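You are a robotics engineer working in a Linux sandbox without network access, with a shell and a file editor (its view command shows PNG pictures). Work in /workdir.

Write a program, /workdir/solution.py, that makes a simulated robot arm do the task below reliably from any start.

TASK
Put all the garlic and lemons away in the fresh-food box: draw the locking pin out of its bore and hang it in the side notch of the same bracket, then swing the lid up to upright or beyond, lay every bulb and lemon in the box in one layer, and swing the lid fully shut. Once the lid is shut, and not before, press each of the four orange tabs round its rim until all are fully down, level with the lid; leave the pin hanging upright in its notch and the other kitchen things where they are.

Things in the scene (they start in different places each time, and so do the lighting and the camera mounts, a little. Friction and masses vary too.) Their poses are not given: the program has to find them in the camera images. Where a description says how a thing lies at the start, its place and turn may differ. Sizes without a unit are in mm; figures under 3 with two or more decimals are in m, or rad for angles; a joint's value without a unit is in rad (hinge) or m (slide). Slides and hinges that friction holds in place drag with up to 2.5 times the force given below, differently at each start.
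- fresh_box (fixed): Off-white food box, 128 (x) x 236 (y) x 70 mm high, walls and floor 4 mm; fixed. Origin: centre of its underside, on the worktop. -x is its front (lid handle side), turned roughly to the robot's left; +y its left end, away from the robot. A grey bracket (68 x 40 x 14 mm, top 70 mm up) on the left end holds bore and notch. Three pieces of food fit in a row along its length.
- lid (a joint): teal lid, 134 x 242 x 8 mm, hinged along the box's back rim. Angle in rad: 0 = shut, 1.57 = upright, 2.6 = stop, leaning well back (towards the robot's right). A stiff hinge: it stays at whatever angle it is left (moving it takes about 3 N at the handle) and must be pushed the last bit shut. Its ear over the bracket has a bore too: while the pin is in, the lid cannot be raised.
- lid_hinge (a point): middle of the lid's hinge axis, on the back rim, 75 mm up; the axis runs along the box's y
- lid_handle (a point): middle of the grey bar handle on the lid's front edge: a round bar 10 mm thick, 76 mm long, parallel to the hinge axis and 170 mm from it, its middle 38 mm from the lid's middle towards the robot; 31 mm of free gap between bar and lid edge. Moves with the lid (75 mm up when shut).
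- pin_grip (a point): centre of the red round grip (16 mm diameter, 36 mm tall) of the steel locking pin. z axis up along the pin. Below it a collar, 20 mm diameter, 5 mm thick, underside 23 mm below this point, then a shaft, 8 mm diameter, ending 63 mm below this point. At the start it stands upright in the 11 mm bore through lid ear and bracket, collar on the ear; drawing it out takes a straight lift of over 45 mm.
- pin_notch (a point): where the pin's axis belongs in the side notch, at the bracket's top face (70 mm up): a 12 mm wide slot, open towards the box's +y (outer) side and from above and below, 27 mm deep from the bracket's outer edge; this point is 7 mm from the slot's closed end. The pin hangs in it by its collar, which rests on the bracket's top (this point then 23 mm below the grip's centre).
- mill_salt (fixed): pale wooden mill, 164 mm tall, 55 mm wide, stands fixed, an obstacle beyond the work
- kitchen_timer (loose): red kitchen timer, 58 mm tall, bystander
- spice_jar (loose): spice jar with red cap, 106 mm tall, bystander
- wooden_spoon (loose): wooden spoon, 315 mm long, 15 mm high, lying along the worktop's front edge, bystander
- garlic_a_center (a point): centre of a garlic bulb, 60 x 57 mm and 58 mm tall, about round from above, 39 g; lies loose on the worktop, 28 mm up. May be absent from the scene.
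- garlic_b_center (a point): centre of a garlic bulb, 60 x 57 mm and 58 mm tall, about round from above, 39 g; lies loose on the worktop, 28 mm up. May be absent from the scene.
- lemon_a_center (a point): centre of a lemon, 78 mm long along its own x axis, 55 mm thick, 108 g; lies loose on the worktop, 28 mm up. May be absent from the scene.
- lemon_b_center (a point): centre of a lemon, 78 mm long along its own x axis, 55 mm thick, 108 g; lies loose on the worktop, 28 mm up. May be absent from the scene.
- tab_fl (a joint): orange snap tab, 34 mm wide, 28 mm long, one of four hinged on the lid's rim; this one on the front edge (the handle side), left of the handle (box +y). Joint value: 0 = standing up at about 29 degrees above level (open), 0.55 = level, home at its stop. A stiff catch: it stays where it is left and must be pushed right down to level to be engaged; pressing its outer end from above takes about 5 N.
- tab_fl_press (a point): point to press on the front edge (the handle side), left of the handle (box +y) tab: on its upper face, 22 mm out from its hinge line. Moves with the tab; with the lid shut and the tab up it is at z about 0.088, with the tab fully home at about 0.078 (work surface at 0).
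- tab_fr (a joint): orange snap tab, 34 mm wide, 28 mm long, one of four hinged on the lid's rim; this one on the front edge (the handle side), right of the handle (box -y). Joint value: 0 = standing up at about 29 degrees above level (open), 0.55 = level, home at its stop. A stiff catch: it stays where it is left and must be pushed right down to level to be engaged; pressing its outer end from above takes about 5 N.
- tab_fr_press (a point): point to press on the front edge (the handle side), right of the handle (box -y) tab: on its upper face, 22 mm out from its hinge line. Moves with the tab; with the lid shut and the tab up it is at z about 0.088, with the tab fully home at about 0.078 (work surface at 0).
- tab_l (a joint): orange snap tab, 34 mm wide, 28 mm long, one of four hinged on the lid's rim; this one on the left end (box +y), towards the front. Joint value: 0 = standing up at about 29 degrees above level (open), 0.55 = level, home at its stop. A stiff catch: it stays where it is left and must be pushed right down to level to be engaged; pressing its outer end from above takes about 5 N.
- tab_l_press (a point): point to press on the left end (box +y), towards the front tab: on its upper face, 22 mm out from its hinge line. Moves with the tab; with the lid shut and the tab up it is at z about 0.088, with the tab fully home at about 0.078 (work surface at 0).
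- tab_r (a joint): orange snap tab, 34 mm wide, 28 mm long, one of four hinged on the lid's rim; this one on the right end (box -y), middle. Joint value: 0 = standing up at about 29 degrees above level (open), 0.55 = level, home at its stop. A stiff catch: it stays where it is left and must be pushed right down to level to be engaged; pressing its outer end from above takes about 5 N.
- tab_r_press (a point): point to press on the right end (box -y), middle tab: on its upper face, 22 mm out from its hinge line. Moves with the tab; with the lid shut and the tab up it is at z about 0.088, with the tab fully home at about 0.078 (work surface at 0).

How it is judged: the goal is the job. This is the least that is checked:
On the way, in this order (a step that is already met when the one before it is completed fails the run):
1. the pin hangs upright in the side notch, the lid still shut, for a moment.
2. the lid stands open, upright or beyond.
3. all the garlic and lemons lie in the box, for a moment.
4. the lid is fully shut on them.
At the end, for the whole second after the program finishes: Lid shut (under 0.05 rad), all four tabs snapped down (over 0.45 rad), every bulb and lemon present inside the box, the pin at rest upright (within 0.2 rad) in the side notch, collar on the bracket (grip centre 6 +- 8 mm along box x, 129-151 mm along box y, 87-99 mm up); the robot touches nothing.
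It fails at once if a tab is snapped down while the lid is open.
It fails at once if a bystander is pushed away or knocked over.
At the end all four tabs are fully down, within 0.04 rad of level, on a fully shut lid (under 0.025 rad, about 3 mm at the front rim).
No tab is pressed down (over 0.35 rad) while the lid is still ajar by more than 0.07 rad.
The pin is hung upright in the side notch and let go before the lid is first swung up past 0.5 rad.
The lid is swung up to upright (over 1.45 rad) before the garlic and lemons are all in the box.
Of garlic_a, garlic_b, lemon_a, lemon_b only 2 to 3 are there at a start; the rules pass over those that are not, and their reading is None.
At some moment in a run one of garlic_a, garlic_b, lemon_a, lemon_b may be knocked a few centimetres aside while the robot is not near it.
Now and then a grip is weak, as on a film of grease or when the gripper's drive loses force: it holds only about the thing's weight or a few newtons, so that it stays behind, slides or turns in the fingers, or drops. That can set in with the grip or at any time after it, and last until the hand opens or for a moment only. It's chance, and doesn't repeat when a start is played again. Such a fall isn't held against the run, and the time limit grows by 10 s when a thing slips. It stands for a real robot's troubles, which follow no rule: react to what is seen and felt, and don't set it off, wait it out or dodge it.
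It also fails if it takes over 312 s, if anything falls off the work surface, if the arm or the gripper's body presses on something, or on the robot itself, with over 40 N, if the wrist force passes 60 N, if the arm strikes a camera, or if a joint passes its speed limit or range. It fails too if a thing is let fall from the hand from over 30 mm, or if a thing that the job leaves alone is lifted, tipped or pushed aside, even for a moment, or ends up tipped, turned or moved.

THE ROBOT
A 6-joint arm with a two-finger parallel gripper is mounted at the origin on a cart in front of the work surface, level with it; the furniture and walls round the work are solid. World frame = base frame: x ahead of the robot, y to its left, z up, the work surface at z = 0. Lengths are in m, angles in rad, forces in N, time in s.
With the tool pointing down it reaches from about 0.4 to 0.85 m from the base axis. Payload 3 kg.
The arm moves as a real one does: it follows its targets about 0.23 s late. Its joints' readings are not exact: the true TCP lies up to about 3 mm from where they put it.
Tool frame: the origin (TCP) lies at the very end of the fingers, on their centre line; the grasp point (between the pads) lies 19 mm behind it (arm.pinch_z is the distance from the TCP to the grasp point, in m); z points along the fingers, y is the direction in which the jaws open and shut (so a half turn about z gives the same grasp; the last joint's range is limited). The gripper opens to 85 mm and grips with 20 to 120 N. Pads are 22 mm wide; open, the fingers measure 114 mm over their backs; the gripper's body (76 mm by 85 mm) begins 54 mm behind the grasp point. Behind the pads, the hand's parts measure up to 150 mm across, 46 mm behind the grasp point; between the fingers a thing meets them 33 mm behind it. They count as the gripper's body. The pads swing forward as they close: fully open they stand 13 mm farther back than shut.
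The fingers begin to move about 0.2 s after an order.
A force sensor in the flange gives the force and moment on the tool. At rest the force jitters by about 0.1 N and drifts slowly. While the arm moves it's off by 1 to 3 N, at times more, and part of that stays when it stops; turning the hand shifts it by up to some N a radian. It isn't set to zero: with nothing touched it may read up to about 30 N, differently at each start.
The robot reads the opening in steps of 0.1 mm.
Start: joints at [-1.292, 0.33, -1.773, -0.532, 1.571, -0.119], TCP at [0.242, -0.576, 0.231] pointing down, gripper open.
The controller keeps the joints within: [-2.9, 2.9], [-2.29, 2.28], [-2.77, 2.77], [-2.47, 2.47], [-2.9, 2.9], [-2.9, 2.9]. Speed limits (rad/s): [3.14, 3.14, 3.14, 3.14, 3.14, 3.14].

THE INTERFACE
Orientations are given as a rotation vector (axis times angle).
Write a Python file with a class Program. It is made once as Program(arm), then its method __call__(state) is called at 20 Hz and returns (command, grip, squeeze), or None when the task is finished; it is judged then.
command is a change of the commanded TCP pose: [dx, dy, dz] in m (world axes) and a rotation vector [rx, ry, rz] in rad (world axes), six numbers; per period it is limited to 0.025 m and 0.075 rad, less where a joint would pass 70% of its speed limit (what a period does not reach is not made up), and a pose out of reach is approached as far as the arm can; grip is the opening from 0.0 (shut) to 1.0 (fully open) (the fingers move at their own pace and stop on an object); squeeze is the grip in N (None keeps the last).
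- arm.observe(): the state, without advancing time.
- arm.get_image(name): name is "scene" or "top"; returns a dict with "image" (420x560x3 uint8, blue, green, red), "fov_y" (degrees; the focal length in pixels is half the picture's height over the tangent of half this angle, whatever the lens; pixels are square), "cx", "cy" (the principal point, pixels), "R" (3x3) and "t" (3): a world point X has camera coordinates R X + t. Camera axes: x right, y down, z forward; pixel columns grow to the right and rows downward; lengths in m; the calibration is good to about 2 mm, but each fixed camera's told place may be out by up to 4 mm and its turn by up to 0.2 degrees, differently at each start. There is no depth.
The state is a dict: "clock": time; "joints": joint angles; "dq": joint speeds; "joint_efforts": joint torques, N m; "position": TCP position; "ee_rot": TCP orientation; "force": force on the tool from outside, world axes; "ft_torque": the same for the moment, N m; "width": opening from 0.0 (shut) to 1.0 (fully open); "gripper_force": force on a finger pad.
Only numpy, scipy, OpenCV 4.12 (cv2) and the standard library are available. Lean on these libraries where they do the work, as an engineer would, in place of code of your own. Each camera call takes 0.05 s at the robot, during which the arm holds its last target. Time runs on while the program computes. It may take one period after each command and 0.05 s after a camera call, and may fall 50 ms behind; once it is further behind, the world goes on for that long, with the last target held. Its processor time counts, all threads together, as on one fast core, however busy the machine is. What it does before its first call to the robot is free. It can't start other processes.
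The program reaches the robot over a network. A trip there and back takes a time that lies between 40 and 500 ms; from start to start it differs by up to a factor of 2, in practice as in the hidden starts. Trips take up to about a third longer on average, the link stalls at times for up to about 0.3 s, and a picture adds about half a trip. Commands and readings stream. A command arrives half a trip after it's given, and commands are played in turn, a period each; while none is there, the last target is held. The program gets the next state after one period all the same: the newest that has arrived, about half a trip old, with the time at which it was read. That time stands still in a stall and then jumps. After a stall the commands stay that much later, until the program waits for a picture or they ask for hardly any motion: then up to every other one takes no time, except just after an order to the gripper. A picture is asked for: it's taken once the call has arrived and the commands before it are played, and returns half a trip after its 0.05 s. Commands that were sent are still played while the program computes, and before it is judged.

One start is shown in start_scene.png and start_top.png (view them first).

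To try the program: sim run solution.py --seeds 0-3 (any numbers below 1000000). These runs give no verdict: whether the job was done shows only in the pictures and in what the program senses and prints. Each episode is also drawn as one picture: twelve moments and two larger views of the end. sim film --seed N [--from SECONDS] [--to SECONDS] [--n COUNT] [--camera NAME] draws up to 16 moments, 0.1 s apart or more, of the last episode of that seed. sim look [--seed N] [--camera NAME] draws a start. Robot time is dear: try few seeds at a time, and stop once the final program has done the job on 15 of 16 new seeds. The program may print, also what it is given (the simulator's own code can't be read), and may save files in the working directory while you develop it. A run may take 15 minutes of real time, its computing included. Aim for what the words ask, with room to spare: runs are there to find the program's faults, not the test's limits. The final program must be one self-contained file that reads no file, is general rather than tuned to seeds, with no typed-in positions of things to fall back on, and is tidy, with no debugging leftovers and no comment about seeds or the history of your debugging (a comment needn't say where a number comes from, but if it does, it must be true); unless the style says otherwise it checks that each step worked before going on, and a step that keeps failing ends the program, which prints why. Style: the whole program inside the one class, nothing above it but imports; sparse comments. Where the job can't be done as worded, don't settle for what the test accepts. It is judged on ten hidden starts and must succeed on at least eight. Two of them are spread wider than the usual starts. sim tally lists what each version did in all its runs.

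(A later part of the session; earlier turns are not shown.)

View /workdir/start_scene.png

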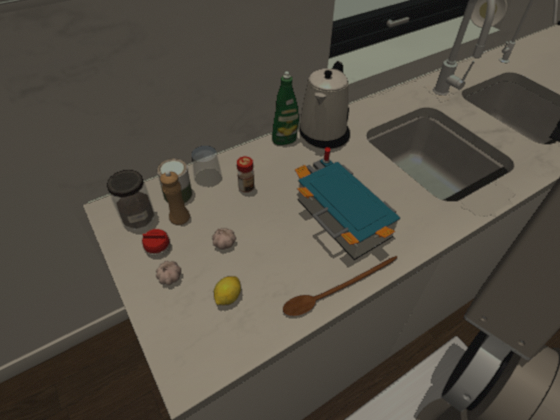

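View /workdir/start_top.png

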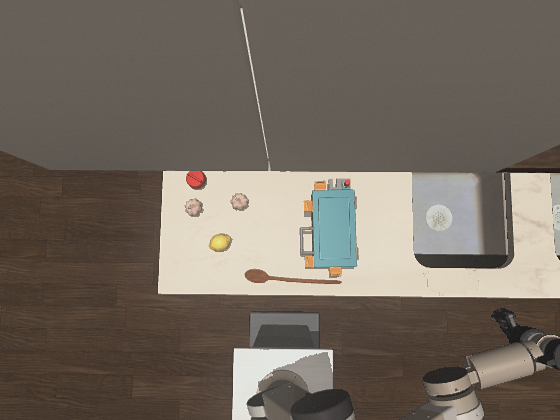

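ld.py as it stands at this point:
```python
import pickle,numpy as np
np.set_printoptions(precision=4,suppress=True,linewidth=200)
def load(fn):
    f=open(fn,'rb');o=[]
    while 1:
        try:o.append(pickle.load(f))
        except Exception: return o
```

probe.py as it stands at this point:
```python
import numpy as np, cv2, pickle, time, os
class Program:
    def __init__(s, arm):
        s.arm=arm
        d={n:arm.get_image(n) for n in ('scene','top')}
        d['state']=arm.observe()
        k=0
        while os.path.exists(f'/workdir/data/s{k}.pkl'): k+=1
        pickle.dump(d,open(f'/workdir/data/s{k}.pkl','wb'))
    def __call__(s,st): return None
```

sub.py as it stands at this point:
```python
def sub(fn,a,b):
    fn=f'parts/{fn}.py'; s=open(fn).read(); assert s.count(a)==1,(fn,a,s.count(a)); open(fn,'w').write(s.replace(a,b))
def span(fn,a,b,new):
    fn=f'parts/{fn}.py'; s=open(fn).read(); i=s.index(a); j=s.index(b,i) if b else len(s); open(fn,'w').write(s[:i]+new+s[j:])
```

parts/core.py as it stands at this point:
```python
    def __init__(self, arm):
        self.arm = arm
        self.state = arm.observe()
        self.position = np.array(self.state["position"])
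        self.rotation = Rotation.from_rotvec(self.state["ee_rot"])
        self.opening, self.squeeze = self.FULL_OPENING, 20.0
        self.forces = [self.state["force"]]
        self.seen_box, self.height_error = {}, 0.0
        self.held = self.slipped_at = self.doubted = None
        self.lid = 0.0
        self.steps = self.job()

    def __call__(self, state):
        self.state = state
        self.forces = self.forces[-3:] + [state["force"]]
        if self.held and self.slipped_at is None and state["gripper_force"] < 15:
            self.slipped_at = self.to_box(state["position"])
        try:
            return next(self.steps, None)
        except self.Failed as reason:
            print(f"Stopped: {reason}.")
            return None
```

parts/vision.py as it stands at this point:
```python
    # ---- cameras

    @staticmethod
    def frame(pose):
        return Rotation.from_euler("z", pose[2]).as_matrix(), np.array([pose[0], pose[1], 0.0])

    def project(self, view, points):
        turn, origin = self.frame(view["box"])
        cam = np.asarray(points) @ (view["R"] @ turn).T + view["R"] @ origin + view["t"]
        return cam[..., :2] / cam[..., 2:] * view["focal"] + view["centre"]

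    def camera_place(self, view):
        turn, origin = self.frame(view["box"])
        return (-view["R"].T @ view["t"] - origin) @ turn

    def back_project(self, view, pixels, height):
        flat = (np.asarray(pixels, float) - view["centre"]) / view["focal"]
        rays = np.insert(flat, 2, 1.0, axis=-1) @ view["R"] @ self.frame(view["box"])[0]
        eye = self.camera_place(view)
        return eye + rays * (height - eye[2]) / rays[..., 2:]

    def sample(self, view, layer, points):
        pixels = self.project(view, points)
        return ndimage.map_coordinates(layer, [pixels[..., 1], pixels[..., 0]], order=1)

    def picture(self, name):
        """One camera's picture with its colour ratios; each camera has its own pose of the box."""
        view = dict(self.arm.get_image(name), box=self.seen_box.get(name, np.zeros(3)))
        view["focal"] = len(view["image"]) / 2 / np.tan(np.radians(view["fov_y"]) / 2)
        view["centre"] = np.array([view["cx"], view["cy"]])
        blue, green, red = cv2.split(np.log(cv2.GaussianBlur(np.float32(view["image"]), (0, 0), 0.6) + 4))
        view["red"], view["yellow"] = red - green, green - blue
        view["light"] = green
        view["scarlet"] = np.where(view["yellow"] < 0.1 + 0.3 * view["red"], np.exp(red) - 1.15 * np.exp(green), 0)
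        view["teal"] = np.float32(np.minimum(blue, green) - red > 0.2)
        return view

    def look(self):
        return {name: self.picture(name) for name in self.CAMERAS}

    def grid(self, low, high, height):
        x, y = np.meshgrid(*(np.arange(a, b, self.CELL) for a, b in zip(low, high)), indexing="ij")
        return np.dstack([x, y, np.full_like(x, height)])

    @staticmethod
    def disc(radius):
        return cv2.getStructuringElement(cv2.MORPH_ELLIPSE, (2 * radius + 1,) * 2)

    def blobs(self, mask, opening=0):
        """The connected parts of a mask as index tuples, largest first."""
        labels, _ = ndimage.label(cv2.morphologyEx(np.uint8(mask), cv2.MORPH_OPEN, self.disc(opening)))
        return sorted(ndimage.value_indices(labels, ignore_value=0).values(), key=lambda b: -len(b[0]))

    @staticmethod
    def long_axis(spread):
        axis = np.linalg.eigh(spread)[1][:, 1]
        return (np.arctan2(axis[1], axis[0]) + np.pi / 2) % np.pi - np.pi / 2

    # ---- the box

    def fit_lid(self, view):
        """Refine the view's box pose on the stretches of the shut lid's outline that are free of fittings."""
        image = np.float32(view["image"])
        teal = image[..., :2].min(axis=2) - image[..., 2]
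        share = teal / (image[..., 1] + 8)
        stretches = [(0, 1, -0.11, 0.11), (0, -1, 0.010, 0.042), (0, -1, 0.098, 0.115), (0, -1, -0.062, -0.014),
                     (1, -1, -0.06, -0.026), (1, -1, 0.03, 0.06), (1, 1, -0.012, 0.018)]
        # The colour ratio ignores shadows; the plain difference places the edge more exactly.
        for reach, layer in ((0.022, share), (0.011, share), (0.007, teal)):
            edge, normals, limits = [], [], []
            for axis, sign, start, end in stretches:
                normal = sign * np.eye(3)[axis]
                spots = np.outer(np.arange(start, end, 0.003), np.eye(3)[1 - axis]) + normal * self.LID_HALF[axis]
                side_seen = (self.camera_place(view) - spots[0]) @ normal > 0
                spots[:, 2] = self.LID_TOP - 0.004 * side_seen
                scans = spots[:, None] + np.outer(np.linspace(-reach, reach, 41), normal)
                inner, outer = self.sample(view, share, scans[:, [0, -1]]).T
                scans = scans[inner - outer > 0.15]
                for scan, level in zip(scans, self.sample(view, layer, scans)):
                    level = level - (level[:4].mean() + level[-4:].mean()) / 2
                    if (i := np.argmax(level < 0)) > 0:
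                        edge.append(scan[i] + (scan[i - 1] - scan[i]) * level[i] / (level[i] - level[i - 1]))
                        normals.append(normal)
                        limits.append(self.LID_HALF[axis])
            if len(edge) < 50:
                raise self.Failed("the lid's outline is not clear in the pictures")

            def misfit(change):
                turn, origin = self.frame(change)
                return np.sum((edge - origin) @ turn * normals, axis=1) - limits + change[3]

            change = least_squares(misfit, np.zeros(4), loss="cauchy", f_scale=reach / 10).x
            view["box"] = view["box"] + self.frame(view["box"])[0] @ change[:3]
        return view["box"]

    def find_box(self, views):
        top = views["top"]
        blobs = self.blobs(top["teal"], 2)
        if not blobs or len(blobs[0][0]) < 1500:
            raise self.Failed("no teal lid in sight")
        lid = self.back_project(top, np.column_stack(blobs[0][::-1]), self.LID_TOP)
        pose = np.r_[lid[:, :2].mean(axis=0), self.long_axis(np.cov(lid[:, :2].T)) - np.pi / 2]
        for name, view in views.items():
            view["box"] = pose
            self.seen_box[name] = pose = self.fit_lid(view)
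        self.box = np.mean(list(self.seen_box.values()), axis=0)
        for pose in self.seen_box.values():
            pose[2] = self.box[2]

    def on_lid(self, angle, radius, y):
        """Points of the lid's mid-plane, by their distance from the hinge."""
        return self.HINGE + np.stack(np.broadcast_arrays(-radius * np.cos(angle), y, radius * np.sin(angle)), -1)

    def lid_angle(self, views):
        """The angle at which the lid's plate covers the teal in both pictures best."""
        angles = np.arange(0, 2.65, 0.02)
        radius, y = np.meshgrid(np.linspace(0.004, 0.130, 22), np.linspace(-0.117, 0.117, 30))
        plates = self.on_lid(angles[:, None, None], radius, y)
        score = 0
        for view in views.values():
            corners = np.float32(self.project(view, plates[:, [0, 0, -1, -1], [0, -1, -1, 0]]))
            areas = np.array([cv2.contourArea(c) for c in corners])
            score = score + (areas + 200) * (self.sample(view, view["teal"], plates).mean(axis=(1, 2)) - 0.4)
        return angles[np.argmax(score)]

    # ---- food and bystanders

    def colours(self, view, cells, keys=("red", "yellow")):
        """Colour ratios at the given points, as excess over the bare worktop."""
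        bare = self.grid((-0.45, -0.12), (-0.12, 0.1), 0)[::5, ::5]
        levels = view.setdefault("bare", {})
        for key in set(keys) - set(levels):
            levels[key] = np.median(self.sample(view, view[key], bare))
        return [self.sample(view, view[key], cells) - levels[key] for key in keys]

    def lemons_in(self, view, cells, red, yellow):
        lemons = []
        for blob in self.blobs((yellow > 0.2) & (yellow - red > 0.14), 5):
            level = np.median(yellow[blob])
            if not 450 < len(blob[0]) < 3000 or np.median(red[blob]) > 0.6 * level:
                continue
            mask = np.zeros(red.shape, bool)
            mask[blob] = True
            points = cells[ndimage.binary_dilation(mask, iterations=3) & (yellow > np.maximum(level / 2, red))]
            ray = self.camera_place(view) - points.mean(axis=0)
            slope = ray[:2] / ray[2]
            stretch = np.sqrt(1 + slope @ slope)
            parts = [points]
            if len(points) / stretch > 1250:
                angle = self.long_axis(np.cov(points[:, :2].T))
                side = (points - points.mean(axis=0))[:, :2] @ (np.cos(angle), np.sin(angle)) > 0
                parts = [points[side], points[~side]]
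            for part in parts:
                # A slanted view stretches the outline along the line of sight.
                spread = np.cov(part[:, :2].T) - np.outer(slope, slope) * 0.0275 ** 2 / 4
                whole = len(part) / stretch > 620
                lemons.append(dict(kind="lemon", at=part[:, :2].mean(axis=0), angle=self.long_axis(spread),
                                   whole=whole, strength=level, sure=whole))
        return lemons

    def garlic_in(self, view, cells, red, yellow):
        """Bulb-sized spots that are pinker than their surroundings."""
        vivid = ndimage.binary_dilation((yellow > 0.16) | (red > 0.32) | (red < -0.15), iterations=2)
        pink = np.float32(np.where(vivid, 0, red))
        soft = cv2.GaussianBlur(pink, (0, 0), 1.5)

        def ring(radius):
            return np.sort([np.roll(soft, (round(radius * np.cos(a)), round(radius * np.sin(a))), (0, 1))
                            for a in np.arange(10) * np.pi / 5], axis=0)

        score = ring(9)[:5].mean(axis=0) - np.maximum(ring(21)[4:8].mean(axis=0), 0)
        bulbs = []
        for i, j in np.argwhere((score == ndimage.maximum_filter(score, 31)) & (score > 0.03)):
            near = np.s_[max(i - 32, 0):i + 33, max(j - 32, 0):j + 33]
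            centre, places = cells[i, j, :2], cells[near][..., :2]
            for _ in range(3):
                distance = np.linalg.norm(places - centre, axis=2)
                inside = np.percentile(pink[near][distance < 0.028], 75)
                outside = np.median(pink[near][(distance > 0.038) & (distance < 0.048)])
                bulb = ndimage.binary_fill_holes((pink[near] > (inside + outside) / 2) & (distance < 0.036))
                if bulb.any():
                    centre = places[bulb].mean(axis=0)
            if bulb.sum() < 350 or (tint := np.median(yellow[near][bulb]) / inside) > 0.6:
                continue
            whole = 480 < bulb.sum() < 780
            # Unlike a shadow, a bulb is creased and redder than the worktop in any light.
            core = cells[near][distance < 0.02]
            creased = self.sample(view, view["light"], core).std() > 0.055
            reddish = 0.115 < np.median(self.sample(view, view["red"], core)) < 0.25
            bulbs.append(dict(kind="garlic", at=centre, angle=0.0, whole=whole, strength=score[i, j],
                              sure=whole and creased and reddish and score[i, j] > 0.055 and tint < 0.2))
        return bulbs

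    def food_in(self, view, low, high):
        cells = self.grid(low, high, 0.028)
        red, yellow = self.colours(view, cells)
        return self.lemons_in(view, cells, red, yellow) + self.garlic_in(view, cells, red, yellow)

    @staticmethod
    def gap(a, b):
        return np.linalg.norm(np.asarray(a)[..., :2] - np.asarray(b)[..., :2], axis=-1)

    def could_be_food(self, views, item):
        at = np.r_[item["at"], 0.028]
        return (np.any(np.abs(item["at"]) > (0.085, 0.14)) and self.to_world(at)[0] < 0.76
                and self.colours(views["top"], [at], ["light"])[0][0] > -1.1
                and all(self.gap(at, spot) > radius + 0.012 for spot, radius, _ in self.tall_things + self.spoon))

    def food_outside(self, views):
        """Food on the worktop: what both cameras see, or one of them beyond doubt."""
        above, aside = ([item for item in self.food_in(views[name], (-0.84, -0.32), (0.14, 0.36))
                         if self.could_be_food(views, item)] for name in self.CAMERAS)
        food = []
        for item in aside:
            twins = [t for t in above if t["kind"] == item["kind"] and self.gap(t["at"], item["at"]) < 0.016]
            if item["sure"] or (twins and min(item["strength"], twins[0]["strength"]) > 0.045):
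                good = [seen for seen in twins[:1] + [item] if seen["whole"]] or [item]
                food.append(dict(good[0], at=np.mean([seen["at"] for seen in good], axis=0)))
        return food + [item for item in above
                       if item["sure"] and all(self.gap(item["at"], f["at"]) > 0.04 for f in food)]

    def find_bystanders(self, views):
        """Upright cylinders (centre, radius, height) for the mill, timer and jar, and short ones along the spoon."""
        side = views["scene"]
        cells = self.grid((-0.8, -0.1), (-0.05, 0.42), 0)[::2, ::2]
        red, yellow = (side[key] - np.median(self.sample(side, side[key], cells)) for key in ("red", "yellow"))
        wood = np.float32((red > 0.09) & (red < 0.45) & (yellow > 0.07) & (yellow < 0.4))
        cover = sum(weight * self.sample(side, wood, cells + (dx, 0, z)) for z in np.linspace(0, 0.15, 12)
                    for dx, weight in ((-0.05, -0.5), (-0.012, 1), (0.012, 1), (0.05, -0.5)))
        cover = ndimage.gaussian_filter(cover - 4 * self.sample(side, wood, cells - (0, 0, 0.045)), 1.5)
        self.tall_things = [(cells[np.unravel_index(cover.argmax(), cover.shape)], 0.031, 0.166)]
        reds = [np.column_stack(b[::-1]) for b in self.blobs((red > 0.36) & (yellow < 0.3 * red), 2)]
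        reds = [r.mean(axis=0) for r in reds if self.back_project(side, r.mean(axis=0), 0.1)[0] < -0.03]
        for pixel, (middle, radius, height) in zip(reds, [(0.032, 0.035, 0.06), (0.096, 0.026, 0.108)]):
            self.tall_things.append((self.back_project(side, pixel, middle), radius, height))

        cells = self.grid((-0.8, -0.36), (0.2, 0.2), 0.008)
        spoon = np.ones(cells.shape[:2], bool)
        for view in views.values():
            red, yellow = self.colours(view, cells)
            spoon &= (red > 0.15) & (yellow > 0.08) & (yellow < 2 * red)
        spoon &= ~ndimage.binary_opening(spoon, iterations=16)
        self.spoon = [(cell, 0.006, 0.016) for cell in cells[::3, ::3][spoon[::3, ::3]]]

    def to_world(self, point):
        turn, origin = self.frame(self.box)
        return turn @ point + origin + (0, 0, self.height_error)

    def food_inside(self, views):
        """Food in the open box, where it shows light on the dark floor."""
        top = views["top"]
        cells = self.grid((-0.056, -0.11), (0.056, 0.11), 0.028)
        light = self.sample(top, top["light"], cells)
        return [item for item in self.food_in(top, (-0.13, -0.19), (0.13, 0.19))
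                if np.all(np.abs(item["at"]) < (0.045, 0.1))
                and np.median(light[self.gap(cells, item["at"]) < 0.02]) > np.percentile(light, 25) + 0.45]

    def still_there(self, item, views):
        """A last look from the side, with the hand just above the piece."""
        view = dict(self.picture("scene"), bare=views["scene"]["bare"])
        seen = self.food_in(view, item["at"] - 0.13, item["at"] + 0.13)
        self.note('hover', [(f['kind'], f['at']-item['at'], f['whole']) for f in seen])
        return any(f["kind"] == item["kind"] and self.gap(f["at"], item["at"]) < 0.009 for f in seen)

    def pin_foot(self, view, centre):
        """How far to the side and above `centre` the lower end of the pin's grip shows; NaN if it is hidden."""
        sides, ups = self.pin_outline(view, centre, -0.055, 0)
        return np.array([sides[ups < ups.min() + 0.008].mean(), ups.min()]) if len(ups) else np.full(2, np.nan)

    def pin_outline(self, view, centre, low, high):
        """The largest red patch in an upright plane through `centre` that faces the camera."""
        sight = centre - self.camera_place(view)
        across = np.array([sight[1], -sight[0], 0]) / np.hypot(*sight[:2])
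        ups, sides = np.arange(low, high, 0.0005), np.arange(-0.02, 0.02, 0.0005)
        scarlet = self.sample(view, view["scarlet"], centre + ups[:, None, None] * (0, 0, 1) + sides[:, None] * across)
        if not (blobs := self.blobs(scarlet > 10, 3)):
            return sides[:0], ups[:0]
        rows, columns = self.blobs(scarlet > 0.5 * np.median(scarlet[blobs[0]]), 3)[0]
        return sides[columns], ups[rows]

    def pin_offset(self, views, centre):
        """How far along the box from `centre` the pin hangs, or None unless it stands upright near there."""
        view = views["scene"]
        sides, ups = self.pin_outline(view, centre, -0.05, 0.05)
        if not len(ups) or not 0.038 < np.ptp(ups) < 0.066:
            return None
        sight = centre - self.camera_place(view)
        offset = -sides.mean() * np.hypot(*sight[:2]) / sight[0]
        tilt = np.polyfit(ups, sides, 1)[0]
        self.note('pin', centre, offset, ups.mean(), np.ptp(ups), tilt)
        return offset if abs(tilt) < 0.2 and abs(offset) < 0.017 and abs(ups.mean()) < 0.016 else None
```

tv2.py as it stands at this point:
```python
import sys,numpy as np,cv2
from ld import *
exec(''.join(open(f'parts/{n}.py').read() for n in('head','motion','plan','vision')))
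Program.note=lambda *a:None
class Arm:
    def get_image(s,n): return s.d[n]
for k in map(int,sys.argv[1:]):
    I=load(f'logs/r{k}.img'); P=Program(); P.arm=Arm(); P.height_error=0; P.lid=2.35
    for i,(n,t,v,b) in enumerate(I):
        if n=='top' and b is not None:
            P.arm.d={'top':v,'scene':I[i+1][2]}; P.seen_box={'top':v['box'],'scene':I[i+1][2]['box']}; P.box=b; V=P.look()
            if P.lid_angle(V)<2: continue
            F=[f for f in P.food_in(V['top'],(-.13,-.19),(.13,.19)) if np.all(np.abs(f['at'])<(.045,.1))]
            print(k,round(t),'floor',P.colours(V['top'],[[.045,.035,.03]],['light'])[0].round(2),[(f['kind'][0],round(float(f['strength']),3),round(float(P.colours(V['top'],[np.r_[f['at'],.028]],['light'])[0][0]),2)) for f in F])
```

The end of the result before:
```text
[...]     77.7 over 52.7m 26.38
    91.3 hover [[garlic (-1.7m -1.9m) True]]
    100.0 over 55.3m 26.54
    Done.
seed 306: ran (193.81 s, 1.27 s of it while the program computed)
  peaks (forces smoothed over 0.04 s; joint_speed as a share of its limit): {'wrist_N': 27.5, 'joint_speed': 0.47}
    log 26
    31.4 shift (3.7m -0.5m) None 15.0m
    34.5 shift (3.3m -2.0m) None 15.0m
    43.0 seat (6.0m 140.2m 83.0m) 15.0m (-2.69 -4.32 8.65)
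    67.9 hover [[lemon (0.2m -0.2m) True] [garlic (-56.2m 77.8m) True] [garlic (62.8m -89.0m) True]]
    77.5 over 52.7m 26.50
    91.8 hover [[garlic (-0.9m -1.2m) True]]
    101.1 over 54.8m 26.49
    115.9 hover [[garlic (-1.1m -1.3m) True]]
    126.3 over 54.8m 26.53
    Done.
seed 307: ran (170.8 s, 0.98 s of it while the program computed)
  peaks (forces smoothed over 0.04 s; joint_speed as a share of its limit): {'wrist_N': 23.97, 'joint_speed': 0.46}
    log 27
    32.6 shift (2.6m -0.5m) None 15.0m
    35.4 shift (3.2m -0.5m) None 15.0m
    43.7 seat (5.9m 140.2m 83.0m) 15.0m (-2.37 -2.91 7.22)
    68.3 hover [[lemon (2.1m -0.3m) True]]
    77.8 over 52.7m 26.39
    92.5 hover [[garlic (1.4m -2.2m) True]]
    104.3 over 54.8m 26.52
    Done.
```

```bash
cd /workdir; python3 - <<'E'
from ld import *
import cv2
I=load('logs/r23.img'); pickle.dump({n:v for n,t,v,b in I},open('data/s48.pkl','wb'))
o=[]
for n,t,v,b in I:
    im=np.float32(v['image']); sh=(im[...,:2].min(2)-im[...,2])/(im[...,1]+8)
    o.append(np.hstack([v['image'],cv2.cvtColor(np.uint8(np.clip(100+sh*400,0,255)),8)])); print(n,np.percentile(sh[150:280,280:420],[10,50,80,95]))
cv2.imwrite('z.png',cv2.resize(np.vstack(o),None,fx=1.4,fy=1.4))
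for k in range(48):
    d=pickle.load(open(f'data/s{k}.pkl','rb')); print([round(float(np.percentile(((im:=np.float32(d[n]['image']))[...,:2].min(2)-im[...,2])/(im[...,1]+8),99.5)),2) for n in('top','scene')],end=' ')
E
```

View /workdir/z.png

```text
top [-0.2227 -0.2103 -0.0782  0.2603]
scene [-0.2424 -0.2331 -0.1082  0.4824]
[0.37, 0.43] [0.39, 0.49] [0.36, 0.49] [0.29, 0.49] [0.35, 0.42] [0.32, 0.51] [0.29, 0.4] [0.33, 0.42] [0.34, 0.42] [0.28, 0.36] [0.32, 0.5] [0.39, 0.49] [0.34, 0.35] [0.28, 0.49] [0.3, 0.43] [0.27, 0.51] [0.28, 0.49] [0.34, 0.38] [0.3, 0.49] [0.35, 0.49] [0.33, 0.5] [0.27, 0.48] [0.34, 0.36] [0.38, 0.41] [0.34, 0.52] [0.31, 0.49] [0.31, 0.51] [0.36, 0.49] [0.35, 0.49] [0.32, 0.38] [0.35, 0.48] [0.27, 0.37] [0.37, 0.53] [0.4, 0.41] [0.24, 0.36] [0.28, 0.49] [0.3, 0.5] [0.37, 0.36] [0.33, 0.5] [0.36, 0.4] [0.28, 0.46] [0.3, 0.51] [0.28, 0.51] [0.31, 0.38] [0.39, 0.49] [0.34, 0.38] [0.38, 0.48] [0.34, 0.43]
```

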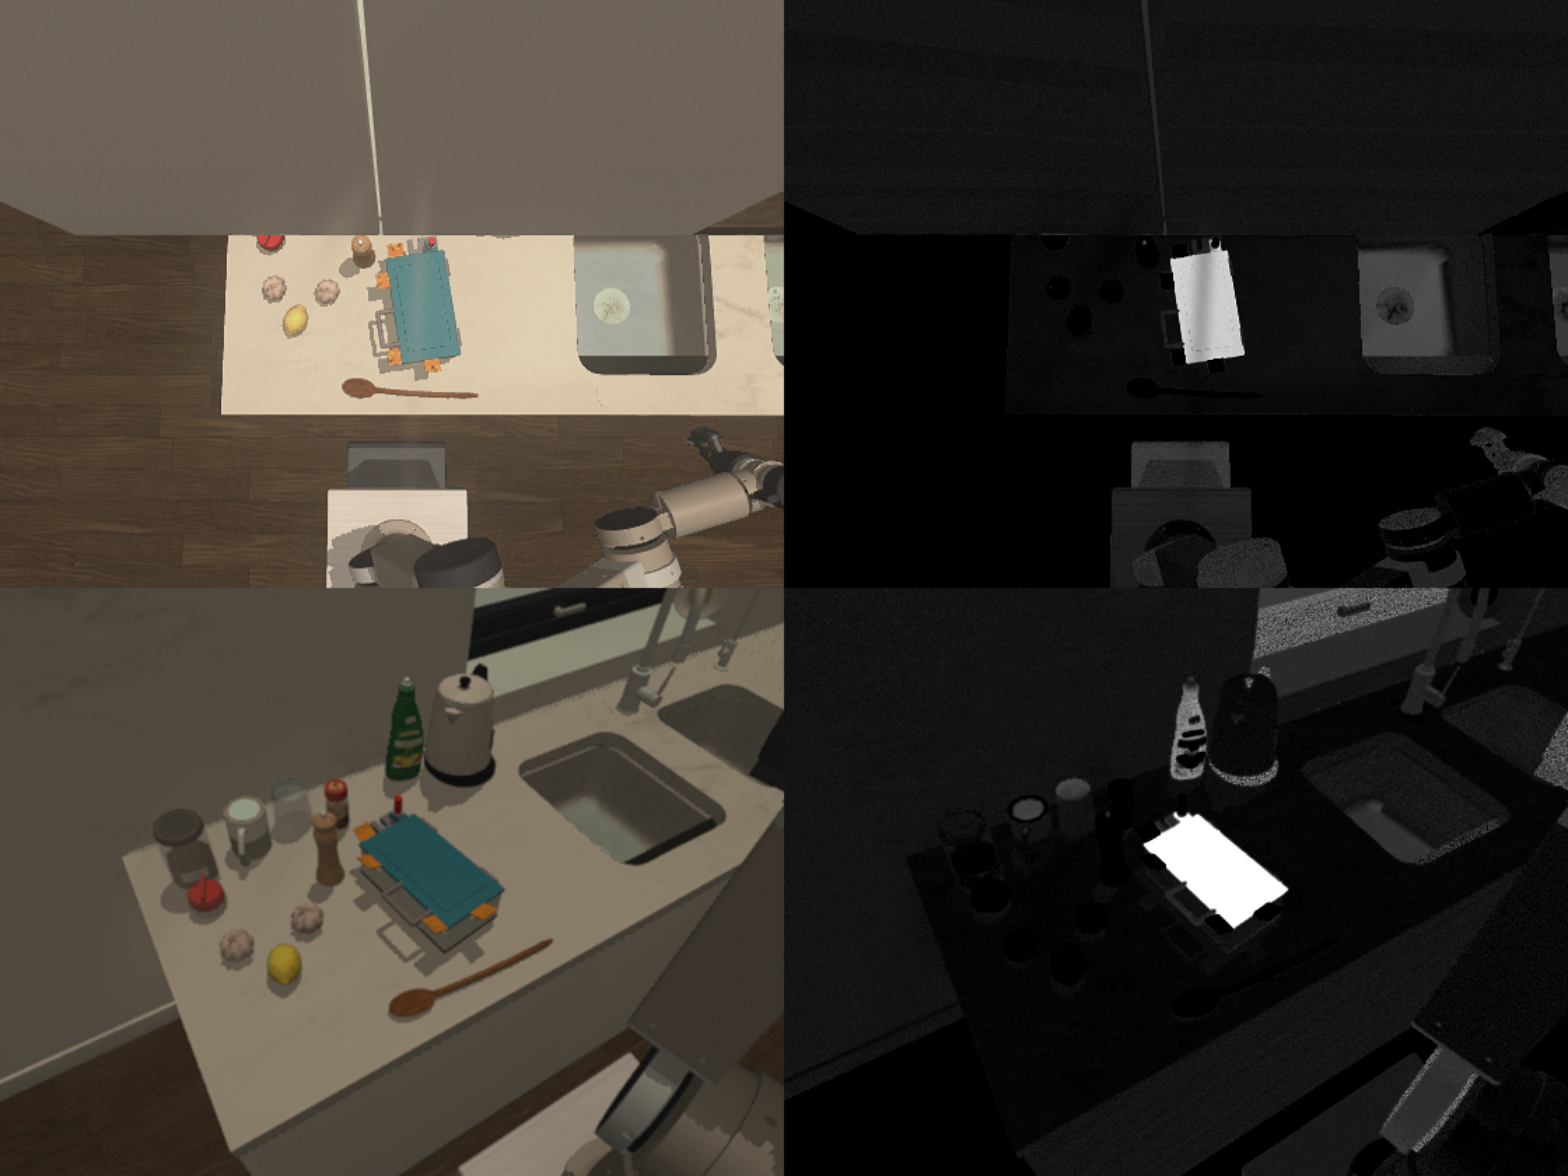

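```bash
cd /workdir; sim run probe.py --seeds 400-495 | tail -1; python3 - <<'E'
from sub import *
sub('core','self.seen_box, self.height_error = {}, 0.0','self.seen_box, self.levels, self.height_error = {}, {}, 0.0')
span('vision','        view["light"] = green','        return view','''        view["light"], teal = green, np.minimum(blue, green) - red
        if name not in self.levels:
            # The brightest part of the first picture is the worktop, and the most teal is the lid.
            worktop = green > np.percentile(green, 92)
            self.levels[name] = (0.6 * np.median(teal[worktop]) + 0.4 * np.percentile(teal, 99.5),
                                 max(np.median(view["red"][worktop]), 0.08) + 0.06)
        least_teal, least_red = self.levels[name]
        view["teal"] = np.float32(teal > least_teal)
        view["scarlet"] = np.where(view["yellow"] < 0.15 + 0.3 * view["red"], np.exp(red) - np.exp(green + least_red), 0)
''')
sub('vision','''        blobs = self.blobs(top["teal"], 2)
        if not blobs or len(blobs[0][0]) < 1500:
            raise self.Failed("no teal lid in sight")
        lid = self.back_project(top, np.column_stack(blobs[0][::-1]), self.LID_TOP)
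''','''        blobs = [b for b in self.blobs(ndimage.binary_closing(top["teal"], iterations=3), 3) if 2000 < len(b[0]) < 4800]
        if not blobs:
            raise self.Failed("no teal lid in sight")
        lid = max(blobs, key=lambda b: -np.median(top["red"][b]))
        lid = self.back_project(top, np.column_stack(lid[::-1]), self.LID_TOP)
''')
sub('vision','< 0.25\n            bulbs','< 0.28\n            bulbs')
E
cat > tv5.py <<'E'
import pickle,numpy as np,cv2,glob,sys
exec(''.join(open(f'parts/{n}.py').read() for n in('head','job','motion','plan','vision')))
N=[]
Program.note=lambda s,*a:N.append(a)
class Arm:
    def __init__(s,d): s.d=d
    def get_image(s,n): return s.d[n]
def mk(k):
    P=Program(); P.arm=Arm(pickle.load(open(f'data/s{k}.pkl','rb'))); P.seen_box={}; P.levels={}; P.height_error=0; P.lid=2.35; v=P.look(); P.find_box(v); P.find_bystanders(v); return P,v
K=len(glob.glob('data/s*.pkl'))
if __name__=='__main__':
  o=[];S=[]
  for k in range(K):
    try: P,v=mk(k)
    except Exception as e: print(k,'FAIL',e); continue
    F=P.food_outside(v); N.clear(); r=P.pin_offset(v,P.BORE); d=(P.seen_box['top']-P.seen_box['scene'])*1000; la=P.lid_angle(v)
    rooms=[P.plan_pick(f,[g for g in F if g is not f])[2] for f in F]
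    S.append([*d[:2],la,*(np.array(N[0][2:])*1000 if N else [0]*4),*P.box[:2],np.degrees(P.box[2]),min(rooms)*1000])
    near=[np.round(t[0][:2]*1000) for t in P.tall_things if t[0][0]>-.2]
    if r is None or len(F) not in(2,3) or len(P.tall_things)!=3 or np.abs(d).max()>11 or la>.06 or min(rooms)<.008: print(k,r,len(F),len(P.tall_things),d.round(1),la,np.round(rooms,3))
    if near: print('   near',k,[(np.round(t[0][:2]*1000),t[2]) for t in P.tall_things if t[0][0]>-.2])
    im=cv2.convertScaleAbs(v['scene']['image'],alpha=1.4); pr=lambda X:tuple(np.int32(np.round(P.project(v['scene'],X))))
    for f in F: cv2.circle(im,pr([*f['at'],.028]),16,(255,0,0) if f['kind']=='lemon' else (255,0,255),2)
    for c,r,h in P.tall_things: cv2.line(im,pr([*c[:2],0]),pr([*c[:2],h]),(0,255,0),2)
    for c,r,h in P.spoon: cv2.circle(im,pr(c),1,(255,255,0))
    im=cv2.resize(im[120:380,70:440],None,fx=.75,fy=.75); cv2.putText(im,str(k),(3,15),0,.5,(255,255,255)); 
    if k>=48:o.append(im)
  np.set_printoptions(precision=3,suppress=True,linewidth=200); print(np.min(S,0),np.max(S,0),sep='\n')
  while len(o)%49: o.append(o[0]*0)
  for j in range(len(o)//49): cv2.imwrite(f'z{j}.png',np.vstack([np.hstack(o[j*49+i:j*49+i+7]) for i in range(0,49,7)]))
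E
python3 tv5.py
```

View /workdir/z0.png

View /workdir/z1.png

```text
96 run
   near 2 [(array([-83., 224.]), 0.108)]
   near 3 [(array([-147.,  180.]), 0.108)]
   near 4 [(array([-79., 185.]), 0.108)]
   near 6 [(array([-199.,  185.]), 0.108)]
   near 7 [(array([-149.,  175.]), 0.108)]
   near 9 [(array([-184.,  215.]), 0.108)]
   near 11 [(array([-170.,  207.]), 0.108)]
   near 12 [(array([-132.,  233.]), 0.108)]
   near 14 [(array([-178.,  251.]), 0.108)]
   near 17 [(array([-120.,  205.]), 0.108)]
   near 19 [(array([-155.,  211.]), 0.108)]
   near 23 [(array([-129.,  171.]), 0.108)]
   near 27 [(array([-200.,  192.]), 0.166), (array([-69., 251.]), 0.108)]
   near 28 [(array([-200.,  236.]), 0.108)]
   near 30 [(array([-135.,  205.]), 0.108)]
   near 31 [(array([-106.,  212.]), 0.108)]
   near 34 [(array([-148.,  140.]), 0.166), (array([-143.,  219.]), 0.108)]
   near 38 [(array([-156.,  204.]), 0.108)]
   near 40 [(array([-98., 211.]), 0.108)]
   near 41 [(array([-116.,  193.]), 0.108)]
   near 42 [(array([-119.,  211.]), 0.108)]
   near 43 [(array([-149.,  209.]), 0.108)]
   near 44 [(array([-162.,  240.]), 0.108)]
   near 46 [(array([-69., 256.]), 0.108)]
   near 48 [(array([-116.,  144.]), 0.166), (array([-31., 236.]), 0.108)]
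   near 51 [(array([-153.,  235.]), 0.108)]
52 -0.0017894366282832077 2 2 [ 4.6 -4.8  0. ] 0.02 [0.079 0.064]
   near 52 [(array([-140.,  208.]), 0.166)]
53 -0.001437731461241989 2 3 [-1.6 -0.1  0. ] 0.0 [0.007 0.049]
   near 53 [(array([-72., 188.]), 0.108)]
   near 54 [(array([-176.,  152.]), 0.166), (array([-70., 263.]), 0.108)]
   near 57 [(array([-162.,  233.]), 0.108)]
   near 58 [(array([-83., 195.]), 0.108)]
   near 59 [(array([-163.,  186.]), 0.108)]
   near 60 [(array([-58., 201.]), 0.108)]
   near 62 [(array([-170.,  214.]), 0.108)]
   near 63 [(array([-187.,  180.]), 0.108)]
65 -0.000375008056748694 3 2 [-3.1 -3.3  0. ] 0.0 [0.048 0.045 0.079]
66 -0.0007587846202279748 2 2 [-0.8  3.8  0. ] 0.02 [0.079 0.048]
   near 68 [(array([-181.,  242.]), 0.108)]
   near 69 [(array([-173.,  203.]), 0.108)]
   near 70 [(array([-176.,  192.]), 0.166), (array([-58., 225.]), 0.108)]
   near 71 [(array([-101.,  176.]), 0.108)]
   near 72 [(array([-170.,  185.]), 0.108)]
   near 74 [(array([-121.,  245.]), 0.108)]
   near 75 [(array([-123.,  225.]), 0.108)]
   near 76 [(array([-130.,  218.]), 0.108)]
   near 78 [(array([-180.,  248.]), 0.108)]
   near 81 [(array([-128.,  220.]), 0.108)]
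   near 82 [(array([-79., 236.]), 0.108)]
   near 83 [(array([-130.,  195.]), 0.108)]
   near 86 [(array([-96., 216.]), 0.108)]
   near 87 [(array([-170.,  244.]), 0.108)]
   near 90 [(array([-123.,  167.]), 0.108)]
   near 91 [(array([-133.,  251.]), 0.108)]
   near 92 [(array([-168.,  209.]), 0.108)]
   near 93 [(array([-155.,  240.]), 0.108)]
   near 96 [(array([-113.,  166.]), 0.108)]
   near 99 [(array([-172.,  140.]), 0.108)]
101 -0.001375887196479886 3 3 [-4.8 11.8  0. ] 0.0 [0.005 0.079 0.019]
   near 103 [(array([-87., 210.]), 0.108)]
   near 104 [(array([-50., 214.]), 0.108)]
   near 107 [(array([-144.,  140.]), 0.108)]
   near 110 [(array([-131.,  199.]), 0.108)]
112 0.0001706288659230406 2 3 [-7.2  1.6  0. ] 0.0 [0.007 0.057]
   near 115 [(array([-187.,  271.]), 0.108)]
   near 119 [(array([-160.,  198.]), 0.108)]
   near 122 [(array([-124.,  187.]), 0.108)]
   near 125 [(array([-187.,  212.]), 0.108)]
   near 127 [(array([-152.,  184.]), 0.166), (array([-38., 210.]), 0.108)]
   near 128 [(array([-140.,  235.]), 0.108)]
   near 129 [(array([-80., 210.]), 0.108)]
   near 131 [(array([-154.,  187.]), 0.108)]
   near 133 [(array([-117.,  201.]), 0.108)]
   near 134 [(array([-52., 224.]), 0.108)]
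   near 135 [(array([-65., 197.]), 0.108)]
   near 138 [(array([-133.,  188.]), 0.108)]
141 -0.002096656458638638 2 3 [  2.6 -11.1   0. ] 0.0 [0.047 0.079]
   near 142 [(array([-100.,  200.]), 0.108)]
   near 143 [(array([-134.,  179.]), 0.108)]
   near 144 [(array([-119.,  278.]), 0.108)]
[ -7.435 -11.106   0.     -3.242   1.043  44.    -38.157   0.492  -0.295 -98.774   5.021]
[  9.178  11.808   0.04    0.171   7.078  49.5    37.751   0.582  -0.015 -80.712  72.246]
```

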